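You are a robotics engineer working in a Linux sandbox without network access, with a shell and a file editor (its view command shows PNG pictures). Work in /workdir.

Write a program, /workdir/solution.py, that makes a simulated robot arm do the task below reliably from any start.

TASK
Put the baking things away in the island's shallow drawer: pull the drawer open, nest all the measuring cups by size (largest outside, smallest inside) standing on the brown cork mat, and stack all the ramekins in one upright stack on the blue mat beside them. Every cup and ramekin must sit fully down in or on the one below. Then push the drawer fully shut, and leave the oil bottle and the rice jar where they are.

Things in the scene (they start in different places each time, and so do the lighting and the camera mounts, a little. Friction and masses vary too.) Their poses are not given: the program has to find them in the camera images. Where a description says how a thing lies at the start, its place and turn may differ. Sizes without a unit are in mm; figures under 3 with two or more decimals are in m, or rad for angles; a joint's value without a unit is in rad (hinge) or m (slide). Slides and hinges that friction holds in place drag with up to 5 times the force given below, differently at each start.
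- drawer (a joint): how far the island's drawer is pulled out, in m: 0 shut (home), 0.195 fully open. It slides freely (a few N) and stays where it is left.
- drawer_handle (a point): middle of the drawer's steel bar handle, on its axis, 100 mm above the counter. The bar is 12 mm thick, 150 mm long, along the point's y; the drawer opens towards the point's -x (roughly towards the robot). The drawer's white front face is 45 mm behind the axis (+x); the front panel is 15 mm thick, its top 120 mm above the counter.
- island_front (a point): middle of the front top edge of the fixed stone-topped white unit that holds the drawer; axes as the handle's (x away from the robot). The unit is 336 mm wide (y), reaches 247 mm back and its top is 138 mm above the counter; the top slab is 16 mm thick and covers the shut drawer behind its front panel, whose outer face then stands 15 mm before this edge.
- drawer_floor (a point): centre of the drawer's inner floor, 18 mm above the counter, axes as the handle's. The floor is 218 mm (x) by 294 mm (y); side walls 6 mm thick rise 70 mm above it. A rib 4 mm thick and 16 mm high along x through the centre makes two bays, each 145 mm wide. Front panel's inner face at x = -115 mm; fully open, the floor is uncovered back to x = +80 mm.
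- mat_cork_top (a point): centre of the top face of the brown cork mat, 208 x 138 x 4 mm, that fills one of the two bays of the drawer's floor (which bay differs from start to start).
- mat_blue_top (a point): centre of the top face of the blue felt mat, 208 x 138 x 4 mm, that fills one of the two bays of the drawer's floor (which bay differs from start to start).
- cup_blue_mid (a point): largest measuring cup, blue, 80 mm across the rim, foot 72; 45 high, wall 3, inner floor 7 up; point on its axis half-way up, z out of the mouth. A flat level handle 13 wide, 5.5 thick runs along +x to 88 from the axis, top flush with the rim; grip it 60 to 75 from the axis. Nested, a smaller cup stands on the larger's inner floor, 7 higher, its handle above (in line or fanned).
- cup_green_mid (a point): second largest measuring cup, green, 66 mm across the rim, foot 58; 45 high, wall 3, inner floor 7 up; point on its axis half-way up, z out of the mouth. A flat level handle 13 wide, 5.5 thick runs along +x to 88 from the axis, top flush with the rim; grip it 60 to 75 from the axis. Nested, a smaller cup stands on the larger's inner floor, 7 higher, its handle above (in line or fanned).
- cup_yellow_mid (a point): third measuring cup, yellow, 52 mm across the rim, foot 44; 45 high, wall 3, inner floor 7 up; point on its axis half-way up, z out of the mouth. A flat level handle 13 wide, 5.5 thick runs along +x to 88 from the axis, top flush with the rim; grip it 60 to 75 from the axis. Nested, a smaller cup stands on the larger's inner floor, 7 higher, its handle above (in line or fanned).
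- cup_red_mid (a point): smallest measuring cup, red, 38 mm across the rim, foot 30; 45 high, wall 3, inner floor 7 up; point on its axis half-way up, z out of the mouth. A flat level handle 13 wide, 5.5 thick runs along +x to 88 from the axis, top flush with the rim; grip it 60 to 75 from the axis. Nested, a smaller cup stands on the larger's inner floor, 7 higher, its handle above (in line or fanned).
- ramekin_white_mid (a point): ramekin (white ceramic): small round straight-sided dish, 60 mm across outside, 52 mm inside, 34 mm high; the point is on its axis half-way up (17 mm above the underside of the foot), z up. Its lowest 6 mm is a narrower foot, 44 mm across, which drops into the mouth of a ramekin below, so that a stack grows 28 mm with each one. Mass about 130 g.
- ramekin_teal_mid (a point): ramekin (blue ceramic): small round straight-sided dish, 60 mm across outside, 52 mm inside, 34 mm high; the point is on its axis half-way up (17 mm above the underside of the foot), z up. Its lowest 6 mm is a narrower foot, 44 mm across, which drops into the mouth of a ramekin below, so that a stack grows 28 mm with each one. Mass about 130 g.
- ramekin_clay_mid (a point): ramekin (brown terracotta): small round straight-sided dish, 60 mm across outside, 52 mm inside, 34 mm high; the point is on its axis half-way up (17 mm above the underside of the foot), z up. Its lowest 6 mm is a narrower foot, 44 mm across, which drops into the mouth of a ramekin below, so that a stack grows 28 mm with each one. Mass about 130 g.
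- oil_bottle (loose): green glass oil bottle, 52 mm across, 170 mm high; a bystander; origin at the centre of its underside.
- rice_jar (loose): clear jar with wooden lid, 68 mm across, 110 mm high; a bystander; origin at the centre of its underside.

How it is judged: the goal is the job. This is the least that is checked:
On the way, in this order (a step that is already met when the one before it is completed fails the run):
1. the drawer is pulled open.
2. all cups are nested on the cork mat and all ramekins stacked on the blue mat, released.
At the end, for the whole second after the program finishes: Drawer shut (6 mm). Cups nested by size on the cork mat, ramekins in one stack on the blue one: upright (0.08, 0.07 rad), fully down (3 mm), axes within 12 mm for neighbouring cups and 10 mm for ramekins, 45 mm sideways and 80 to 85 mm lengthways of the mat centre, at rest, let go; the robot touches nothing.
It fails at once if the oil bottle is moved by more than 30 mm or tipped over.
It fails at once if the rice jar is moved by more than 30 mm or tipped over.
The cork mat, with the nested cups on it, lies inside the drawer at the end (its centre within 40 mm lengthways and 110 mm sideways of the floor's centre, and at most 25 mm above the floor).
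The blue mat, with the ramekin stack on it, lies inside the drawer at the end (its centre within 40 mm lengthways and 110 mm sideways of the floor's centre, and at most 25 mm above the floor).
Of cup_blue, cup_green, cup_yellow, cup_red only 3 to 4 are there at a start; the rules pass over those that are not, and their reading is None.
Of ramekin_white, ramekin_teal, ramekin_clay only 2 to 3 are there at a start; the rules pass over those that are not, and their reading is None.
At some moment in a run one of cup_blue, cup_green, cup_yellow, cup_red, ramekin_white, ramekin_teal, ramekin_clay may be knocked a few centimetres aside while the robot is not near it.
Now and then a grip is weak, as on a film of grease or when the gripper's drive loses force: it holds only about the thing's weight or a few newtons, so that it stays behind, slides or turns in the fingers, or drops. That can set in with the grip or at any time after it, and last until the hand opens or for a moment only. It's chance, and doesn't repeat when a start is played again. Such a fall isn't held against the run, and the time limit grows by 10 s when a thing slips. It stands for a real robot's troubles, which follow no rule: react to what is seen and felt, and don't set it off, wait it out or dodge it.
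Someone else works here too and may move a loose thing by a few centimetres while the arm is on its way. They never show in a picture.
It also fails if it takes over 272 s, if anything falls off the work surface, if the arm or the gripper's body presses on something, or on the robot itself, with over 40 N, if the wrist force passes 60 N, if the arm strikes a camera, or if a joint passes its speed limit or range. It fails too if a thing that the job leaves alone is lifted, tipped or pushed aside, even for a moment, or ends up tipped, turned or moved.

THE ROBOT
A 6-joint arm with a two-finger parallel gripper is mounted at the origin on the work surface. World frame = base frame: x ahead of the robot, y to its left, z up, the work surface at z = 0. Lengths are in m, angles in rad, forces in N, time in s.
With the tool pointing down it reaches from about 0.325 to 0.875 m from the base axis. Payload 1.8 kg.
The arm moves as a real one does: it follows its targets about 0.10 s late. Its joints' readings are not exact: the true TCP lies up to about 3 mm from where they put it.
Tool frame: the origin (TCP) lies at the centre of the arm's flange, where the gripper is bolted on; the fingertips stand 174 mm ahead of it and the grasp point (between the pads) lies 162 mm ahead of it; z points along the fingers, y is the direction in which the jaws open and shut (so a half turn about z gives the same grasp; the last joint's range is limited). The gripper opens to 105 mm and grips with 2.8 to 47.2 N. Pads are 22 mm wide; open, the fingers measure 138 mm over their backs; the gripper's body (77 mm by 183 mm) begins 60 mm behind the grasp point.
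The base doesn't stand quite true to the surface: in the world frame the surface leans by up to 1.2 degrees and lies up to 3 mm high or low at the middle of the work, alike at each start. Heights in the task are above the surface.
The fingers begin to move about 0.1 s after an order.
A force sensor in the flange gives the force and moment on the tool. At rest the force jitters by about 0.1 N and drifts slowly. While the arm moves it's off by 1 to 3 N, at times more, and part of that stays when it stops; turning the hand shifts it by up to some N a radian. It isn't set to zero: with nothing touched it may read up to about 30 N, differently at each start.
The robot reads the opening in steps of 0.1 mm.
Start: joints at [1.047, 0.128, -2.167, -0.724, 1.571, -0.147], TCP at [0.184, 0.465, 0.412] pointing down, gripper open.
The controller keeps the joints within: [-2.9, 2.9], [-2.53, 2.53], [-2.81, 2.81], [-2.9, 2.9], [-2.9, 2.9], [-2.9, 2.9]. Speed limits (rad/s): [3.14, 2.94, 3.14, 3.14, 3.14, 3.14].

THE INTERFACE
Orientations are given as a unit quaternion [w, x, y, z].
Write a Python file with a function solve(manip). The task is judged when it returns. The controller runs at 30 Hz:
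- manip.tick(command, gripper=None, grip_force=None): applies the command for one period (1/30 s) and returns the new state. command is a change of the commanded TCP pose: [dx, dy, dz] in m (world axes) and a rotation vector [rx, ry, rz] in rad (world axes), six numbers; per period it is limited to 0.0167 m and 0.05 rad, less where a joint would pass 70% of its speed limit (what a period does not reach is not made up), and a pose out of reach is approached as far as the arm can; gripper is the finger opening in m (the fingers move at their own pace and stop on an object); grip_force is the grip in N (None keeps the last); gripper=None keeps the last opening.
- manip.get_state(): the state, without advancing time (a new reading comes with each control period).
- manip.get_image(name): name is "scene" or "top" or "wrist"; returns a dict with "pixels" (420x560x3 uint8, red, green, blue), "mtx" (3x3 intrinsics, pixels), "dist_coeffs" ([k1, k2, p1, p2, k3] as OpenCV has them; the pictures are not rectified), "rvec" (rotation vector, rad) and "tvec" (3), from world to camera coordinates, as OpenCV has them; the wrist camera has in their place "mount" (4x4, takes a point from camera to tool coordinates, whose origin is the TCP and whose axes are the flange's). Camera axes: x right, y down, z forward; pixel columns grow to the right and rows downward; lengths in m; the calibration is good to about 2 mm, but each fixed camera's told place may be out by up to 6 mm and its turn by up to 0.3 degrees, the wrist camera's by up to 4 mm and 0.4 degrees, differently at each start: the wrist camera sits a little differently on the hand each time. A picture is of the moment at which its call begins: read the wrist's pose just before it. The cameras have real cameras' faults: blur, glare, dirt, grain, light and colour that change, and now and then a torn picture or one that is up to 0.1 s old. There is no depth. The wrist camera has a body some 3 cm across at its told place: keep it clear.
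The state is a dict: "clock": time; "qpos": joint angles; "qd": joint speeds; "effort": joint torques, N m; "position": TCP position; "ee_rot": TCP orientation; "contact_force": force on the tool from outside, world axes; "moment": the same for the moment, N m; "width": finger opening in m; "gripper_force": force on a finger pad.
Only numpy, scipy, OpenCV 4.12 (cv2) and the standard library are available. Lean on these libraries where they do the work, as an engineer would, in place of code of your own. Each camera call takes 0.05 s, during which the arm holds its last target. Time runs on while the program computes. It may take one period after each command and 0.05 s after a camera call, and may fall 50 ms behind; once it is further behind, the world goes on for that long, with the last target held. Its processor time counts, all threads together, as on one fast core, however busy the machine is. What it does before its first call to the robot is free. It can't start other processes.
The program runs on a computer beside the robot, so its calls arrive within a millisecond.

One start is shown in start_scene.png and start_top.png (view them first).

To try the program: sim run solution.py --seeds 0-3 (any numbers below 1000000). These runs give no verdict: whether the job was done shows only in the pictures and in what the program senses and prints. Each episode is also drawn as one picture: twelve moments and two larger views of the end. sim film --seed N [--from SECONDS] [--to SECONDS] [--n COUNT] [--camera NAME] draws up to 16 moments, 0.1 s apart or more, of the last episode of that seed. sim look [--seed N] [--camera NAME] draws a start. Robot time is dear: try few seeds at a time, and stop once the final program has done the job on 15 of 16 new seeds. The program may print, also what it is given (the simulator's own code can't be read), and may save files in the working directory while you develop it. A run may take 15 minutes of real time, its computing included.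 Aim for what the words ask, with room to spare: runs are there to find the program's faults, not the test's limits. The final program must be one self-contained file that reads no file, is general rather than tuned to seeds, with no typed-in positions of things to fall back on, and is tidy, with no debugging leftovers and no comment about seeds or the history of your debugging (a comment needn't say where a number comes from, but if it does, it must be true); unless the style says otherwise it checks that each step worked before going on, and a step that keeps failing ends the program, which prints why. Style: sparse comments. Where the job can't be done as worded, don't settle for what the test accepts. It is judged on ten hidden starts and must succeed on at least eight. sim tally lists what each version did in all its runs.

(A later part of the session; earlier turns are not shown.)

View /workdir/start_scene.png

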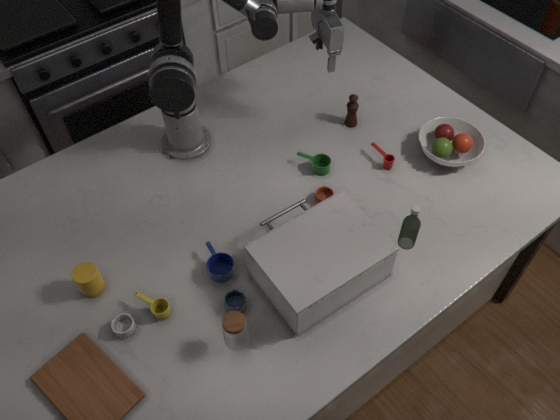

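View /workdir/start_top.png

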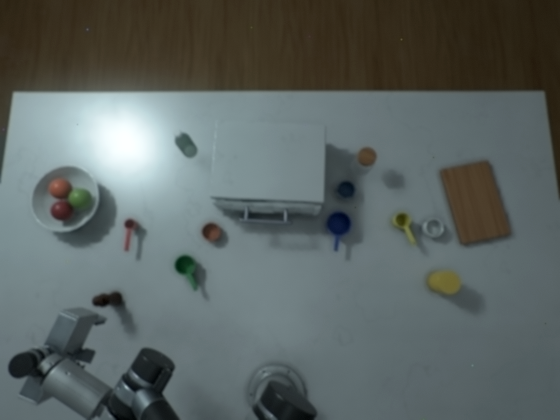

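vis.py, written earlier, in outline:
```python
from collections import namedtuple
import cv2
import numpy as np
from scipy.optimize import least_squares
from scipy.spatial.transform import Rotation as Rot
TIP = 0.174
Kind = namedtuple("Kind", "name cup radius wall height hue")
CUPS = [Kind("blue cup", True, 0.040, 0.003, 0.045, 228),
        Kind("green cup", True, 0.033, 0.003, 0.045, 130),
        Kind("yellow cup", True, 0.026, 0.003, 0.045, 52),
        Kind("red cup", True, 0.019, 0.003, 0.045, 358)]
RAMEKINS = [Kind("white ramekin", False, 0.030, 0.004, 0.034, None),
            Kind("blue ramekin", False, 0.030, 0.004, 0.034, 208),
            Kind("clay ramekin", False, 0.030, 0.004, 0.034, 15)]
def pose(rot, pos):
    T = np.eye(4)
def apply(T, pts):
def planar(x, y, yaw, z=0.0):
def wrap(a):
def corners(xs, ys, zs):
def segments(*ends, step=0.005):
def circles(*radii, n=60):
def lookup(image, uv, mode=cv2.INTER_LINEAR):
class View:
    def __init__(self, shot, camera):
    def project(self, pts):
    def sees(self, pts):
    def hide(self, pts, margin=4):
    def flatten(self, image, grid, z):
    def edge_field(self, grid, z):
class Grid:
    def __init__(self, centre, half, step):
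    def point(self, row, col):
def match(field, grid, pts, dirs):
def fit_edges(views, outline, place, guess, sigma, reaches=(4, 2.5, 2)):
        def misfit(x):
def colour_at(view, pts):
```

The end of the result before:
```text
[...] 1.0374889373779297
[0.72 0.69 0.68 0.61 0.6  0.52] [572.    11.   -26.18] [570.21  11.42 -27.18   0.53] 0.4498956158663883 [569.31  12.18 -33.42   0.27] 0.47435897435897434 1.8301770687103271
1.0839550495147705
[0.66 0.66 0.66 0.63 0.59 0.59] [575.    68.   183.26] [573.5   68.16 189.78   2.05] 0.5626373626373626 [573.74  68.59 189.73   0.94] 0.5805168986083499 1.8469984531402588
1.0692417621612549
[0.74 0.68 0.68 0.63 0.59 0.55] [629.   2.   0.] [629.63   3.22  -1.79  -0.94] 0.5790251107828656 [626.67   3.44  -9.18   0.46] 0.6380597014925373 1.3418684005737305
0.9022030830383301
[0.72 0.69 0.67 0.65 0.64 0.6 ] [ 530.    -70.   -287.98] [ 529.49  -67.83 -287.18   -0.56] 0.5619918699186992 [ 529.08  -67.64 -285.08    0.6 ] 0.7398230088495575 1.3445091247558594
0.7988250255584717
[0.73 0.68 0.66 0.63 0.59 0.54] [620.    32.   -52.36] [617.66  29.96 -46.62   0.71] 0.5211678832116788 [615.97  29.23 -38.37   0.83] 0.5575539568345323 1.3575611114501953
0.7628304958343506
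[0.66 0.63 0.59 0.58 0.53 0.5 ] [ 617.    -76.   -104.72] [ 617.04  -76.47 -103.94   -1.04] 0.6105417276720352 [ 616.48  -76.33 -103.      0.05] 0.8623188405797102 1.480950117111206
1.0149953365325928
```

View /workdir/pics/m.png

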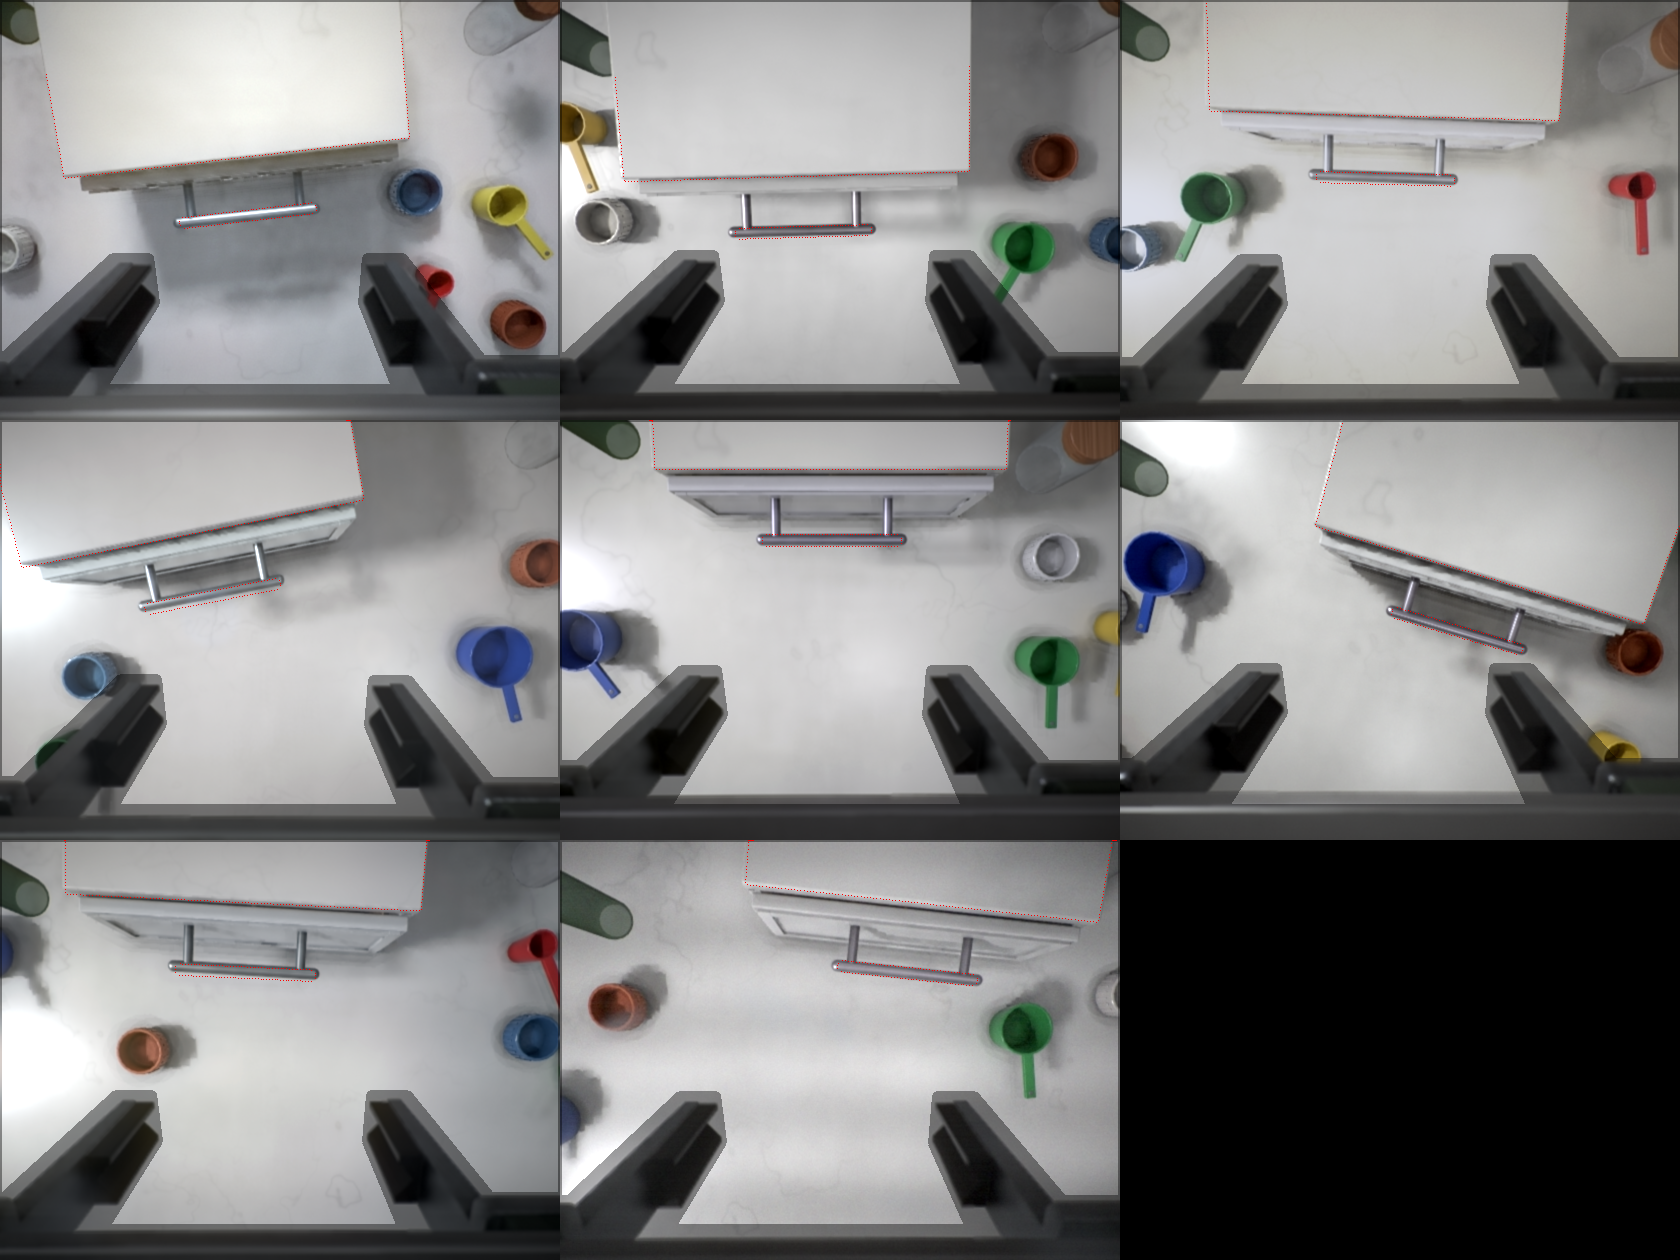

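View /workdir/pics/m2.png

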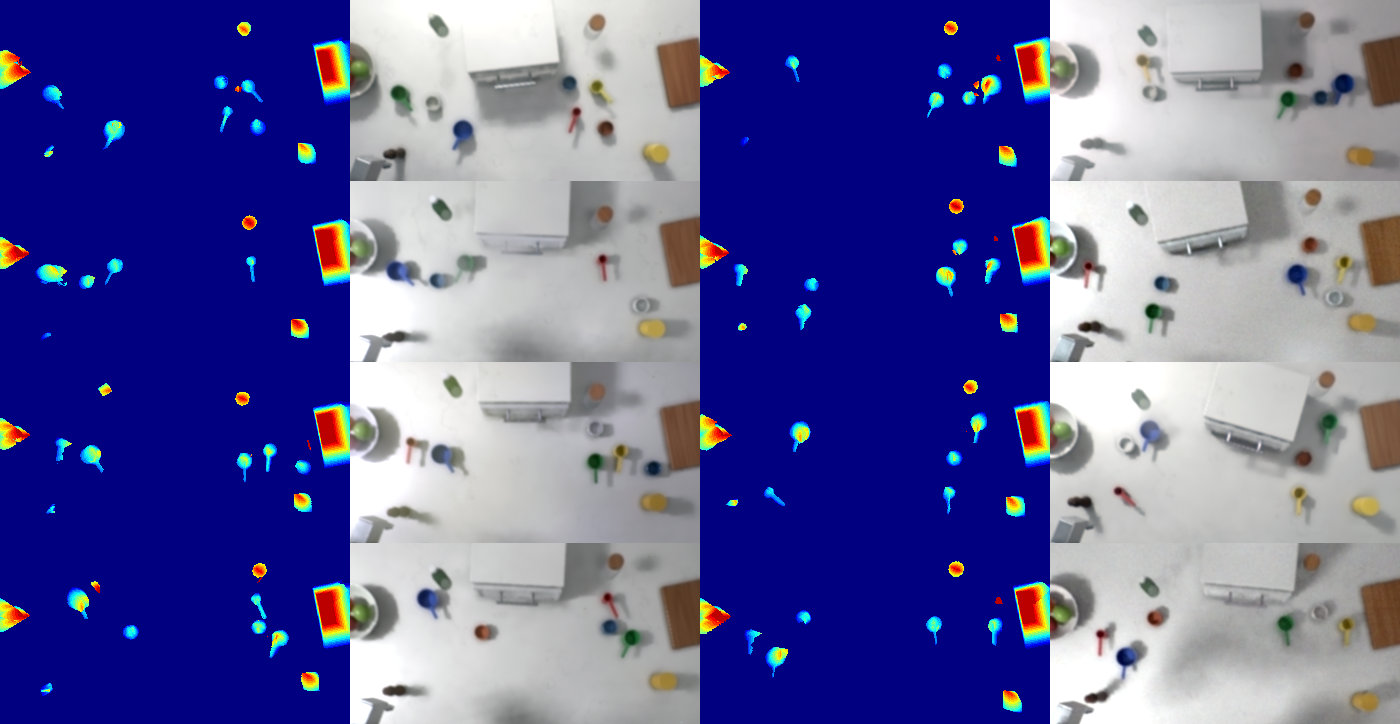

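```bash
cd /workdir; cat > arm.py <<'E'
from vis import *
DT = 1 / 30


def hand_pose(hand):
    """Flange pose for a hand (fingertip x, y, z, yaw, tilt); tilt swings the fingers towards tool +x."""
    rot = Rot.from_euler("ZYX", [hand[3], -hand[4], np.pi])
    return pose(rot, hand[:3] - rot.apply([0, 0, TIP]))


class Arm:
    def __init__(self, manip):
        self.manip = manip
        self.state = manip.get_state()
        self.sent = self.flange()
        self.hand = self.measured()
        self.trim = np.zeros(3)
        self.log = []

    def flange(self):
        return pose(Rot.from_quat(self.state["ee_rot"], scalar_first=True), self.state["position"])

    def measured(self):
        T = self.flange()
        yaw, pitch, _ = Rot.from_matrix(T[:3, :3]).as_euler("ZYX")
        return np.r_[apply(T, [0, 0, TIP]), yaw, -pitch]

    def tick(self, **grip):
        T = hand_pose(self.hand)
        T[:3, 3] += self.trim
        turn = Rot.from_matrix(T[:3, :3] @ self.sent[:3, :3].T).as_rotvec()
        self.state = self.manip.tick(np.r_[T[:3, 3] - self.sent[:3, 3], turn], **grip)
        self.sent = T
        self.log.append((self.hand.copy(), self.measured(), self.state))

    def move(self, goal, speed=0.4, stop=None):
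        start = self.hand
        step = np.array(goal, float) - start
        turn = np.hypot(*step[3:])
        way = np.linalg.norm(step[:3]) + TIP * abs(step[4])
        n = int(max(1.57 * way / speed, 1.57 * turn / 1.4, 1.6 * np.sqrt(way), 0.15) / DT) + 1
        for i in range(1, n + 1):
            self.hand = start + step * (1 - np.cos(np.pi * i / n)) / 2
            self.tick()
            if stop and stop():
                return True
        return False

    def wait(self, t, **grip):
        for _ in range(round(t / DT)):
            self.tick(**grip)
E
cat > probe3.py <<'E'
import sys; sys.path.insert(0,'/workdir')
import pickle,time
from arm import *
BAR=segments(((-.006,-.072,.1),(-.006,.072,.1)),((.006,-.072,.1),(.006,.072,.1)),((-.004,.075,.1),(.004,.075,.1)),((-.004,-.075,.1),(.004,-.075,.1)),step=.003)
SLAB=segments(((.06,-.168,.138),(.06,.168,.138)),((.06,-.168,.138),(.16,-.168,.138)),((.06,.168,.138),(.16,.168,.138)),step=.003)
def solve(m):
    a=Arm(m); views=[]; marks={}
    def shot(tag):
        s=m.get_state(); views.append((s,m.get_image('wrist'),tag))
    o={n:m.get_image(n) for n in('scene','top')}
    shot('start'); a.wait(1,gripper=.02); shot('shut'); a.tick(gripper=.105)
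    for x,y in((.42,.52),(.64,.38),(.34,.30),(.58,.15),(.40,0),(.58,-.15),(.34,-.30),(.64,-.38),(.42,-.52),(.26,-.5)):
        a.move([x,y,.34,0,.2]); a.wait(.3); shot('survey')
    V=[View(sh,pose(Rot.from_quat(s['ee_rot'],scalar_first=True),s['position'])@sh['mount']) for s,sh,t in views[4:9]]
    for v in V: v.valid[260:]=0
    g=Grid((.6,0),(.25,.4),.003); F={}
    for z in(.1,.138):
        fs=np.sum([v.edge_field(g,z) for v in V],0); F[z]=fs/np.maximum(fs[2],1)
    best=[]
    for yaw in np.radians(np.arange(-30,31,1.5)):
        T=planar(0,0,yaw); s=0
        for z,(p,d) in((.1,BAR),(.138,SLAB)): s=s+match(F[z],g,apply(T,p),apply(T,d))[0]/2
        r,c=np.unravel_index(s.argmax(),s.shape); best.append((s[r,c],*g.point(r,c),yaw))
    b=max(best); ol=tuple(np.vstack(k) for k in zip(BAR,SLAB))
    x,q=fit_edges(V,ol,lambda x:planar(*x),[*b[1:],0],np.array([.005,.005,.03,.005])); print(b,x,q)
    T=planar(*x); yaw=x[2]
    def at(px,py,pz): return apply(T,[px,py,pz])
    # touches on the counter and the slab
    a.tick(gripper=0.0)
    for p,z in((at(-.14,.06,0),0),(at(.11,.1,0),.138),(at(.11,-.1,0),.138)):
        a.move([*a.hand[:2],max(.2,a.hand[2]),*a.hand[3:]]); a.move([*p[:2],.2,0,0]); a.move([*p[:2],z+.015,0,0]); a.wait(.5); f0=a.state['contact_force'][2]; i=len(a.log)
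        while a.state['contact_force'][2]-f0<5 and a.hand[2]>z-.015: a.hand=a.hand-[0,0,.0003,0,0]; a.tick()
        a.wait(.3); print('touch',p,[(round(h[2]*1000,1),round(mm[2]*1000,1),round(s['contact_force'][2]-f0,1)) for h,mm,s in a.log[-16:]])
    a.tick(gripper=.105);a.move([*a.hand[:2],.2,*a.hand[3:]])
    a.move([*at(-.06,0,.2),yaw,0]); a.wait(.5); shot('bar')
    a.tick(gripper=.036); a.move([*at(0,0,.2),yaw+np.pi/2,0]); a.wait(.5); shot('bar2')
    a.move([*at(0,0,.088),yaw+np.pi/2,0],.15); a.wait(.4); marks['grip']=len(a.log); a.wait(.8,gripper=0,grip_force=25)
    f0=a.state['contact_force'].copy()
    a.move([*at(-.185,0,.088),yaw+np.pi/2,0],.12,stop=lambda:np.linalg.norm(a.state['contact_force']-f0)>35)
    a.move([*at(-.2,0,.088),yaw+np.pi/2,0],.02,stop=lambda:np.linalg.norm(a.state['contact_force']-f0)>30); a.wait(.3)
    for h,mm,s in a.log[marks['grip']::4]: print(np.round(apply(np.linalg.inv(T),h[:3])*1000,1),np.round((mm-h)[:3]*1000,1),np.round(s['contact_force']-f0,1),round(s['width'],4),round(s['gripper_force'],1),s['qpos'][2].round(2))
    a.wait(.5,gripper=.036); a.move([*a.hand[:2],.2,*a.hand[3:]]); a.tick(gripper=.105)
    for px,py,pz in((-.1,0,.2),(-.1,.075,.16),(-.1,-.075,.16)):
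        a.move([*at(px,py,pz),yaw,0]); a.wait(.5); shot('open')
    o.update(views=views,log=a.log,x=x)
    pickle.dump(o,open('d/q_%d.pkl'%(time.time_ns()),'wb'))
E
time sim run probe3.py --seeds 1-2
```

```text
seed 1: ran (47.13 s, 0.41 s of it while the program computed)
  peaks (forces smoothed over 0.04 s; joint_speed as a share of its limit): {'wrist_N': 35.18, 'joint_speed': 0.71}; upsets: ['cup_red knocked at 40.0 s']
  printed:
    (np.float32(0.7106883), np.float64(0.53), np.float64(0.03199999999999997), np.float64(0.10471975511965978)) [0.52910744 0.02965776 0.10717468 0.00258053] 0.604
    touch [0.38349254 0.07433775 0.00258053] [(np.float64(-5.1), np.float64(1.6), np.float64(0.4)), (np.float64(-5.4), np.float64(1.3), np.float64(0.6)), (np.float64(-5.7), np.float64(1.0), np.float64(0.4)), (np.float64(-6.0), np.float64(0.7), np.float64(0.3)), (np.float64(-6.3), np.float64(0.4), np.float64(0.3)), (np.float64(-6.6), np.float64(0.1), np.float64(0.5)), (np.float64(-6.9), np.float64(-0.1), np.float64(9.2)), (np.float64(-6.9), np.float64(-0.1), np.float64(17.2)), (np.float64(-6.9), np.float64(-0.1), np.float64(23.6)), (np.float64(-6.9), np.float64(-0.1), np.float64(27.8)), (np.float64(-6.9), np.float64(-0.1), np.float64(29.3)), (np.float64(-6.9), np.float64(-0.1), np.float64(28.9)), (np.float64(-6.9), np.float64(-0.1), np.float64(29.0)), (np.float64(-6.9), np.float64(-0.1), np.float64(28.9)), (np.float64(-6.9), np.float64(-0.1), np.float64(28.9)), (np.float64(-6.9), np.float64(-0.1), np.float64(29.3))]
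    touch [0.62777933 0.14085064 0.00258053] [(np.float64(137.4), np.float64(140.0), np.float64(-0.2)), (np.float64(137.1), np.float64(139.7), np.float64(-0.2)), (np.float64(136.8), np.float64(139.4), np.float64(0.1)), (np.float64(136.5), np.float64(139.1), np.float64(-0.2)), (np.float64(136.2), np.float64(138.8), np.float64(-0.0)), (np.float64(135.9), np.float64(138.5), np.float64(4.3)), (np.float64(135.6), np.float64(138.5), np.float64(13.2)), (np.float64(135.6), np.float64(138.4), np.float64(14.9)), (np.float64(135.6), np.float64(138.4), np.float64(15.6)), (np.float64(135.6), np.float64(138.4), np.float64(14.9)), (np.float64(135.6), np.float64(138.4), np.float64(14.6)), (np.float64(135.6), np.float64(138.4), np.float64(15.0)), (np.float64(135.6), np.float64(138.4), np.float64(14.7)), (np.float64(135.6), np.float64(138.4), np.float64(14.9)), (np.float64(135.6), np.float64(138.4), np.float64(14.9)), (np.float64(135.6), np.float64(138.4), np.float64(15.1))]
    touch [ 0.64917325 -0.05800181  0.00258053] [(np.float64(138.0), np.float64(140.6), np.float64(-0.1)), (np.float64(137.7), np.float64(140.3), np.float64(0.0)), (np.float64(137.4), np.float64(140.0), np.float64(-0.4)), (np.float64(137.1), np.float64(139.7), np.float64(-0.2)), (np.float64(136.8), np.float64(139.4), np.float64(-0.3)), (np.float64(136.5), np.float64(139.1), np.float64(4.4)), (np.float64(136.2), np.float64(139.1), np.float64(12.4)), (np.float64(136.2), np.float64(139.1), np.float64(14.9)), (np.float64(136.2), np.float64(139.1), np.float64(14.9)), (np.float64(136.2), np.float64(139.1), np.float64(14.7)), (np.float64(136.2), np.float64(139.1), np.float64(14.2)), (np.float64(136.2), np.float64(139.1), np.float64(14.7)), (np.float64(136.2), np.float64(139.1), np.float64(14.5)), (np.float64(136.2), np.float64(139.1), np.float64(14.4)), (np.float64(136.2), np.float64(139.1), np.float64(14.2)), (np.float64(136.2), np.float64(139.1), np.float64(14.5))]
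    [-0. -0. 88.] [0.3 0.6 1.2] [ 4.2  1.2 -5.6] 0.036 0.0 -2.22
    [-0. -0. 88.] [0.2 0.6 1.1] [ 4.4  1.4 -5.5] 0.0296 0.0 -2.22
    [-0. -0. 88.] [-0.   0.6  1. ] [1.2 0.4 3. ] 0.0115 25.0 -2.22
    [-0. -0. 88.] [0.  0.6 1. ] [-0.4  0.4  0. ] 0.0115 25.0 -2.22
    [-0. -0. 88.] [0.  0.6 1. ] [-0.3  0.3  0.1] 0.0115 25.0 -2.22
    [-0. -0. 88.] [0.  0.6 1. ] [-0.2  0.1  0.1] 0.0115 25.0 -2.22
    [-0.1 -0.  88. ] [0.1 0.6 1. ] [-0.4  0.3 -0.2] 0.0115 25.0 -2.22
    [-2.1  0.  88. ] [2.1 0.8 1.1] [ 9.3 -0.  -7.5] 0.0115 25.0 -2.23
    [-6.9 -0.  88. ] [4.8 1.2 1.1] [10.2 -8.7 -3.9] 0.0115 25.0 -2.23
    [-14.1   0.   88. ] [6.6 1.3 1. ] [ 10.7 -17.   -6.2] 0.0115 25.0 -2.25
    [-23.7  -0.   88. ] [8.1 1.5 1. ] [ 11.9 -24.   -8.1] 0.0115 25.0 -2.28
    [-35.3  -0.   88. ] [9.5 1.6 1. ] [ 11.2 -22.8  -8.4] 0.0115 25.0 -2.31
    [-48.6  -0.   88. ] [10.6  1.6  0.9] [ 11.3 -24.1  -9.7] 0.0115 25.0 -2.35
    [-63.2  -0.   88. ] [11.4  1.6  0.8] [ 11.7 -25.  -10.9] 0.0115 25.0 -2.39
    [-78.6  -0.   88. ] [11.9  1.6  0.8] [ 11.5 -24.5 -12.2] 0.0115 25.0 -2.44
    [-94.5  -0.   88. ] [12.   1.5  0.7] [ 11.8 -25.3 -13.2] 0.0115 25.0 -2.49
    [-110.3   -0.    88. ] [11.8  1.4  0.6] [ 11.7 -26.3 -14.5] 0.0115 25.0 -2.53
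    [-125.6   -0.    88. ] [11.3  1.2  0.6] [ 12.3 -26.8 -15.9] 0.0115 25.1 -2.58
    [-136.4   -0.    88. ] [7.1 0.7 0.5] [ 11.4 -29.1 -16.8] 0.0115 25.0 -2.63
    [-136.4   -0.    88. ] [ 0.4 -0.1  0.5] [ 10.9 -27.5 -16.3] 0.0115 25.0 -2.65
    [-136.4   -0.    88. ] [ 0.2 -0.1  0.5] [ 11.6 -27.9 -17.7] 0.0115 25.0 -2.65
seed 2: ran (46.7 s, 0.45 s of it while the program computed)
  peaks (forces smoothed over 0.04 s; joint_speed as a share of its limit): {'wrist_N': 36.67, 'joint_speed': 0.59}
  printed:
    (np.float32(0.6826892), np.float64(0.575), np.float64(0.068), np.float64(0.1832595714594046)) [5.73668002e-01 6.86296574e-02 1.92879029e-01 1.26832290e-04] 0.6893333333333334
    touch [4.24762982e-01 1.00681098e-01 1.26832290e-04] [(np.float64(0.0), np.float64(1.7), np.float64(1.2)), (np.float64(-0.3), np.float64(1.4), np.float64(1.5)), (np.float64(-0.6), np.float64(1.1), np.float64(1.7)), (np.float64(-0.9), np.float64(0.8), np.float64(1.1)), (np.float64(-1.2), np.float64(0.5), np.float64(1.2)), (np.float64(-1.5), np.float64(0.2), np.float64(1.0)), (np.float64(-1.8), np.float64(-0.0), np.float64(8.4)), (np.float64(-1.8), np.float64(-0.1), np.float64(16.9)), (np.float64(-1.8), np.float64(-0.1), np.float64(24.5)), (np.float64(-1.8), np.float64(-0.1), np.float64(28.3)), (np.float64(-1.8), np.float64(-0.1), np.float64(29.1)), (np.float64(-1.8), np.float64(-0.1), np.float64(28.8)), (np.float64(-1.8), np.float64(-0.1), np.float64(28.8)), (np.float64(-1.8), np.float64(-0.1), np.float64(28.9)), (np.float64(-1.8), np.float64(-0.1), np.float64(28.9)), (np.float64(-1.8), np.float64(-0.1), np.float64(28.9))]
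    touch [6.62459678e-01 1.87860687e-01 1.26832290e-04] [(np.float64(138.6), np.float64(140.3), np.float64(0.2)), (np.float64(138.3), np.float64(140.0), np.float64(-0.0)), (np.float64(138.0), np.float64(139.7), np.float64(0.1)), (np.float64(137.7), np.float64(139.4), np.float64(-0.3)), (np.float64(137.4), np.float64(139.1), np.float64(-0.3)), (np.float64(137.1), np.float64(138.8), np.float64(-0.0)), (np.float64(136.8), np.float64(138.6), np.float64(5.3)), (np.float64(136.8), np.float64(138.6), np.float64(10.5)), (np.float64(136.8), np.float64(138.6), np.float64(8.7)), (np.float64(136.8), np.float64(138.6), np.float64(7.1)), (np.float64(136.8), np.float64(138.6), np.float64(7.1)), (np.float64(136.8), np.float64(138.6), np.float64(6.0)), (np.float64(136.8), np.float64(138.6), np.float64(4.5)), (np.float64(136.8), np.float64(138.6), np.float64(3.6)), (np.float64(136.8), np.float64(138.6), np.float64(3.2)), (np.float64(136.8), np.float64(138.6), np.float64(2.9))]
    touch [ 7.00796743e-01 -8.43060030e-03  1.26832290e-04] [(np.float64(138.3), np.float64(140.0), np.float64(0.2)), (np.float64(138.0), np.float64(139.7), np.float64(0.5)), (np.float64(137.7), np.float64(139.4), np.float64(0.1)), (np.float64(137.4), np.float64(139.3), np.float64(3.2)), (np.float64(137.1), np.float64(139.3), np.float64(4.6)), (np.float64(136.8), np.float64(139.3), np.float64(4.3)), (np.float64(136.5), np.float64(139.3), np.float64(5.1)), (np.float64(136.5), np.float64(139.3), np.float64(11.7)), (np.float64(136.5), np.float64(139.3), np.float64(15.5)), (np.float64(136.5), np.float64(139.3), np.float64(9.6)), (np.float64(136.5), np.float64(139.3), np.float64(10.9)), (np.float64(136.5), np.float64(139.3), np.float64(12.7)), (np.float64(136.5), np.float64(139.3), np.float64(11.4)), (np.float64(136.5), np.float64(139.3), np.float64(11.6)), (np.float64(136.5), np.float64(139.3), np.float64(11.9)), (np.float64(136.5), np.float64(139.3), np.float64(11.9))]
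    [-0.  0. 88.] [-0.   0.5  0.4] [-1.9  0.4 -1.7] 0.036 0.0 -2.07
    [-0.  0. 88.] [-0.1  0.5  0.3] [-1.5  0.6 -1.9] 0.0296 0.0 -2.07
    [-0.  0. 88.] [0.2 0.6 0.6] [-0.7 -0.   0.4] 0.0115 25.0 -2.07
    [-0.  0. 88.] [0.2 0.6 0.6] [-0.1  0.  -0. ] 0.0115 25.0 -2.07
    [-0.  0. 88.] [0.2 0.6 0.6] [ 0.2  0.  -0.2] 0.0115 25.0 -2.07
    [-0.  0. 88.] [0.2 0.6 0.6] [0.1 0.1 0.2] 0.0115 25.0 -2.07
    [-0.1 -0.  88. ] [0.3 0.7 0.6] [-0.2 -0.   0.1] 0.0115 25.0 -2.07
    [-2.1 -0.  88. ] [2.2 1.  0.6] [ 1.  -0.5  0.4] 0.0115 25.0 -2.07
    [-6.9 -0.  88. ] [4.3 1.5 0.6] [ 3.7 -9.9  0.6] 0.0115 25.0 -2.08
    [-14.1  -0.   88. ] [5.8 1.8 0.6] [  5.5 -18.4  -2. ] 0.0115 25.0 -2.1
    [-23.7   0.   88. ] [7.5 2.  0.5] [  5.7 -24.4  -3.7] 0.0115 25.0 -2.12
    [-35.3   0.   88. ] [8.9 2.2 0.5] [  6.7 -24.6  -4.1] 0.0115 25.0 -2.16
    [-48.6   0.   88. ] [10.   2.3  0.5] [  6.8 -24.9  -5. ] 0.0115 25.0 -2.2
    [-63.2   0.   88. ] [10.8  2.3  0.4] [  6.5 -25.2  -6.2] 0.0115 25.0 -2.24
    [-78.6  -0.   88. ] [11.3  2.2  0.3] [  6.5 -26.1  -7.4] 0.0115 25.0 -2.29
    [-94.5  -0.   88. ] [11.5  2.   0.3] [  7.7 -28.1  -8.2] 0.0115 25.0 -2.34
    [-110.3   -0.    88. ] [11.3  1.8  0.2] [  7.3 -28.7  -9.8] 0.0115 25.0 -2.39
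    [-125.6    0.    88. ] [10.8  1.6  0.1] [  7.3 -29.8 -10.8] 0.0115 25.0 -2.44
    [-139.9   -0.    88. ] [10.1  1.2  0.1] [  8.4 -31.2 -11.7] 0.0115 25.0 -2.48
    [-149.7   -0.    88. ] [6.  0.3 0. ] [  7.  -32.2 -12.4] 0.0115 25.0 -2.53
    [-149.7   -0.    88. ] [-0.1 -1.  -0. ] [  6.9 -32.3 -13.4] 0.0115 25.0 -2.55
    [-149.7   -0.    88. ] [-0.3 -1.   0. ] [  8.1 -32.4 -14.8] 0.0115 25.0 -2.55
seed 1 drawn, picture: /workdir/pics/film_22_1.png
seed 2 drawn, picture: /workdir/pics/film_22_2.png
2 run

real	1m13.881s
user	0m0.064s
sys	0m0.018s
```

```bash
cd /workdir; cat > t6.py <<'E'
import pickle,glob
from arm import *
np.set_printoptions(precision=3,suppress=True,linewidth=170)
O=[pickle.load(open(f,'rb')) for f in sorted(glob.glob('d/q_*.pkl'))]
for o in O:
    print(o['x'])
    for h,m,s in o['log'][::2]:
        if np.abs(s['qd']).max()>1.7: print(round(s['clock'],2),h,s['qd'],s['qpos'])
print([round(s['width'],4) for h,m,s in O[0]['log'][:50]])
ims=[v[1]['pixels'][:,:,::-1] for o in O for v in [o['views'][1]]+o['views'][-5:]]
cv2.imwrite('pics/m.png',np.vstack([np.hstack(ims[i:i+3]) for i in range(0,12,3)]))
E
python3 t6.py
```

View /workdir/pics/m.png

View /workdir/pics/film_22_1.png

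```text
[0.529 0.03  0.107 0.003]
18.88 [0.383 0.074 0.134 0.    0.   ] [ 0.001  1.247 -0.459 -1.746 -0.     0.   ] [ 0.003  0.075 -2.575 -1.115  1.571  0.003]
18.94 [0.383 0.074 0.108 0.    0.   ] [ 0.001  1.66  -0.444 -2.048 -0.003 -0.001] [ 0.003  0.172 -2.606 -1.243  1.571  0.003]
19.01 [0.383 0.074 0.081 0.    0.   ] [-0.     1.901 -0.345 -2.147 -0.     0.002] [ 0.003  0.292 -2.632 -1.384  1.571  0.003]
19.07 [0.383 0.074 0.057 0.    0.   ] [-0.002  2.023 -0.218 -2.162  0.002  0.001] [ 0.003  0.423 -2.651 -1.528  1.571  0.003]
19.14 [0.383 0.074 0.038 0.    0.   ] [-0.001  1.987 -0.075 -1.938  0.    -0.002] [ 0.003  0.558 -2.661 -1.667  1.571  0.003]
22.94 [0.383 0.074 0.09  0.    0.   ] [-0.002 -1.96   0.003  1.908 -0.001 -0.   ] [ 0.004  0.667 -2.661 -1.745  1.57   0.004]
23.01 [0.383 0.074 0.116 0.    0.   ] [ 0.002 -2.091  0.025  2.103 -0.001  0.001] [ 0.004  0.53  -2.661 -1.611  1.57   0.004]
23.07 [0.383 0.074 0.141 0.    0.   ] [ 0.001 -2.009  0.246  2.17   0.001 -0.001] [ 0.005  0.393 -2.652 -1.468  1.57   0.004]
23.14 [0.383 0.074 0.162 0.    0.   ] [ 0.002 -1.825  0.396  2.124 -0.002 -0.   ] [ 0.005  0.265 -2.63  -1.324  1.57   0.004]
23.21 [0.383 0.074 0.18  0.    0.   ] [-0.001 -1.526  0.446  1.861  0.001 -0.   ] [ 0.005  0.152 -2.601 -1.19   1.57   0.004]
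41.04 [0.393 0.015 0.156 1.678 0.   ] [-0.004 -1.482  0.319  1.718 -0.     0.003] [-0.146  0.29  -2.635 -1.329  1.574 -1.826]
41.11 [0.393 0.015 0.176 1.678 0.   ] [ 0.001 -1.551  0.422  1.777 -0.     0.001] [-0.146  0.187 -2.61  -1.211  1.574 -1.826]
[0.574 0.069 0.193 0.   ]
19.12 [0.425 0.101 0.108 0.    0.   ] [-0.     1.373 -0.375 -1.722  0.003 -0.   ] [ 0.065  0.252 -2.471 -1.185  1.571  0.065]
19.18 [0.425 0.101 0.081 0.    0.   ] [ 0.001  1.617 -0.293 -1.845 -0.     0.001] [ 0.065  0.352 -2.494 -1.305  1.571  0.065]
19.25 [0.425 0.101 0.057 0.    0.   ] [-0.002  1.713 -0.17  -1.775  0.    -0.   ] [ 0.065  0.464 -2.509 -1.427  1.571  0.065]
22.58 [0.425 0.101 0.112 0.    0.   ] [-0.    -1.716  0.001  1.712 -0.001 -0.001] [ 0.066  0.574 -2.516 -1.513  1.57   0.065]
22.65 [0.425 0.101 0.138 0.    0.   ] [ 0.001 -1.732  0.144  1.85   0.001 -0.001] [ 0.066  0.458 -2.513 -1.393  1.57   0.065]
22.72 [0.425 0.101 0.161 0.    0.   ] [ 0.001 -1.589  0.315  1.787  0.002  0.001] [ 0.066  0.347 -2.497 -1.271  1.57   0.065]
[0.1054, 0.1054, 0.1054, 0.1032, 0.0989, 0.0935, 0.0878, 0.0815, 0.0753, 0.069, 0.0628, 0.0564, 0.05, 0.0437, 0.0373, 0.0309, 0.0255, 0.0228, 0.0213, 0.0207, 0.0203, 0.0201, 0.0201, 0.02, 0.02, 0.02, 0.02, 0.02, 0.02, 0.02, 0.02, 0.02, 0.02, 0.0222, 0.0265, 0.0318, 0.0376, 0.0438, 0.05, 0.0564, 0.0626, 0.069, 0.0753, 0.0817, 0.0881, 0.0944, 0.0998, 0.1024, 0.1037, 0.1043]
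```

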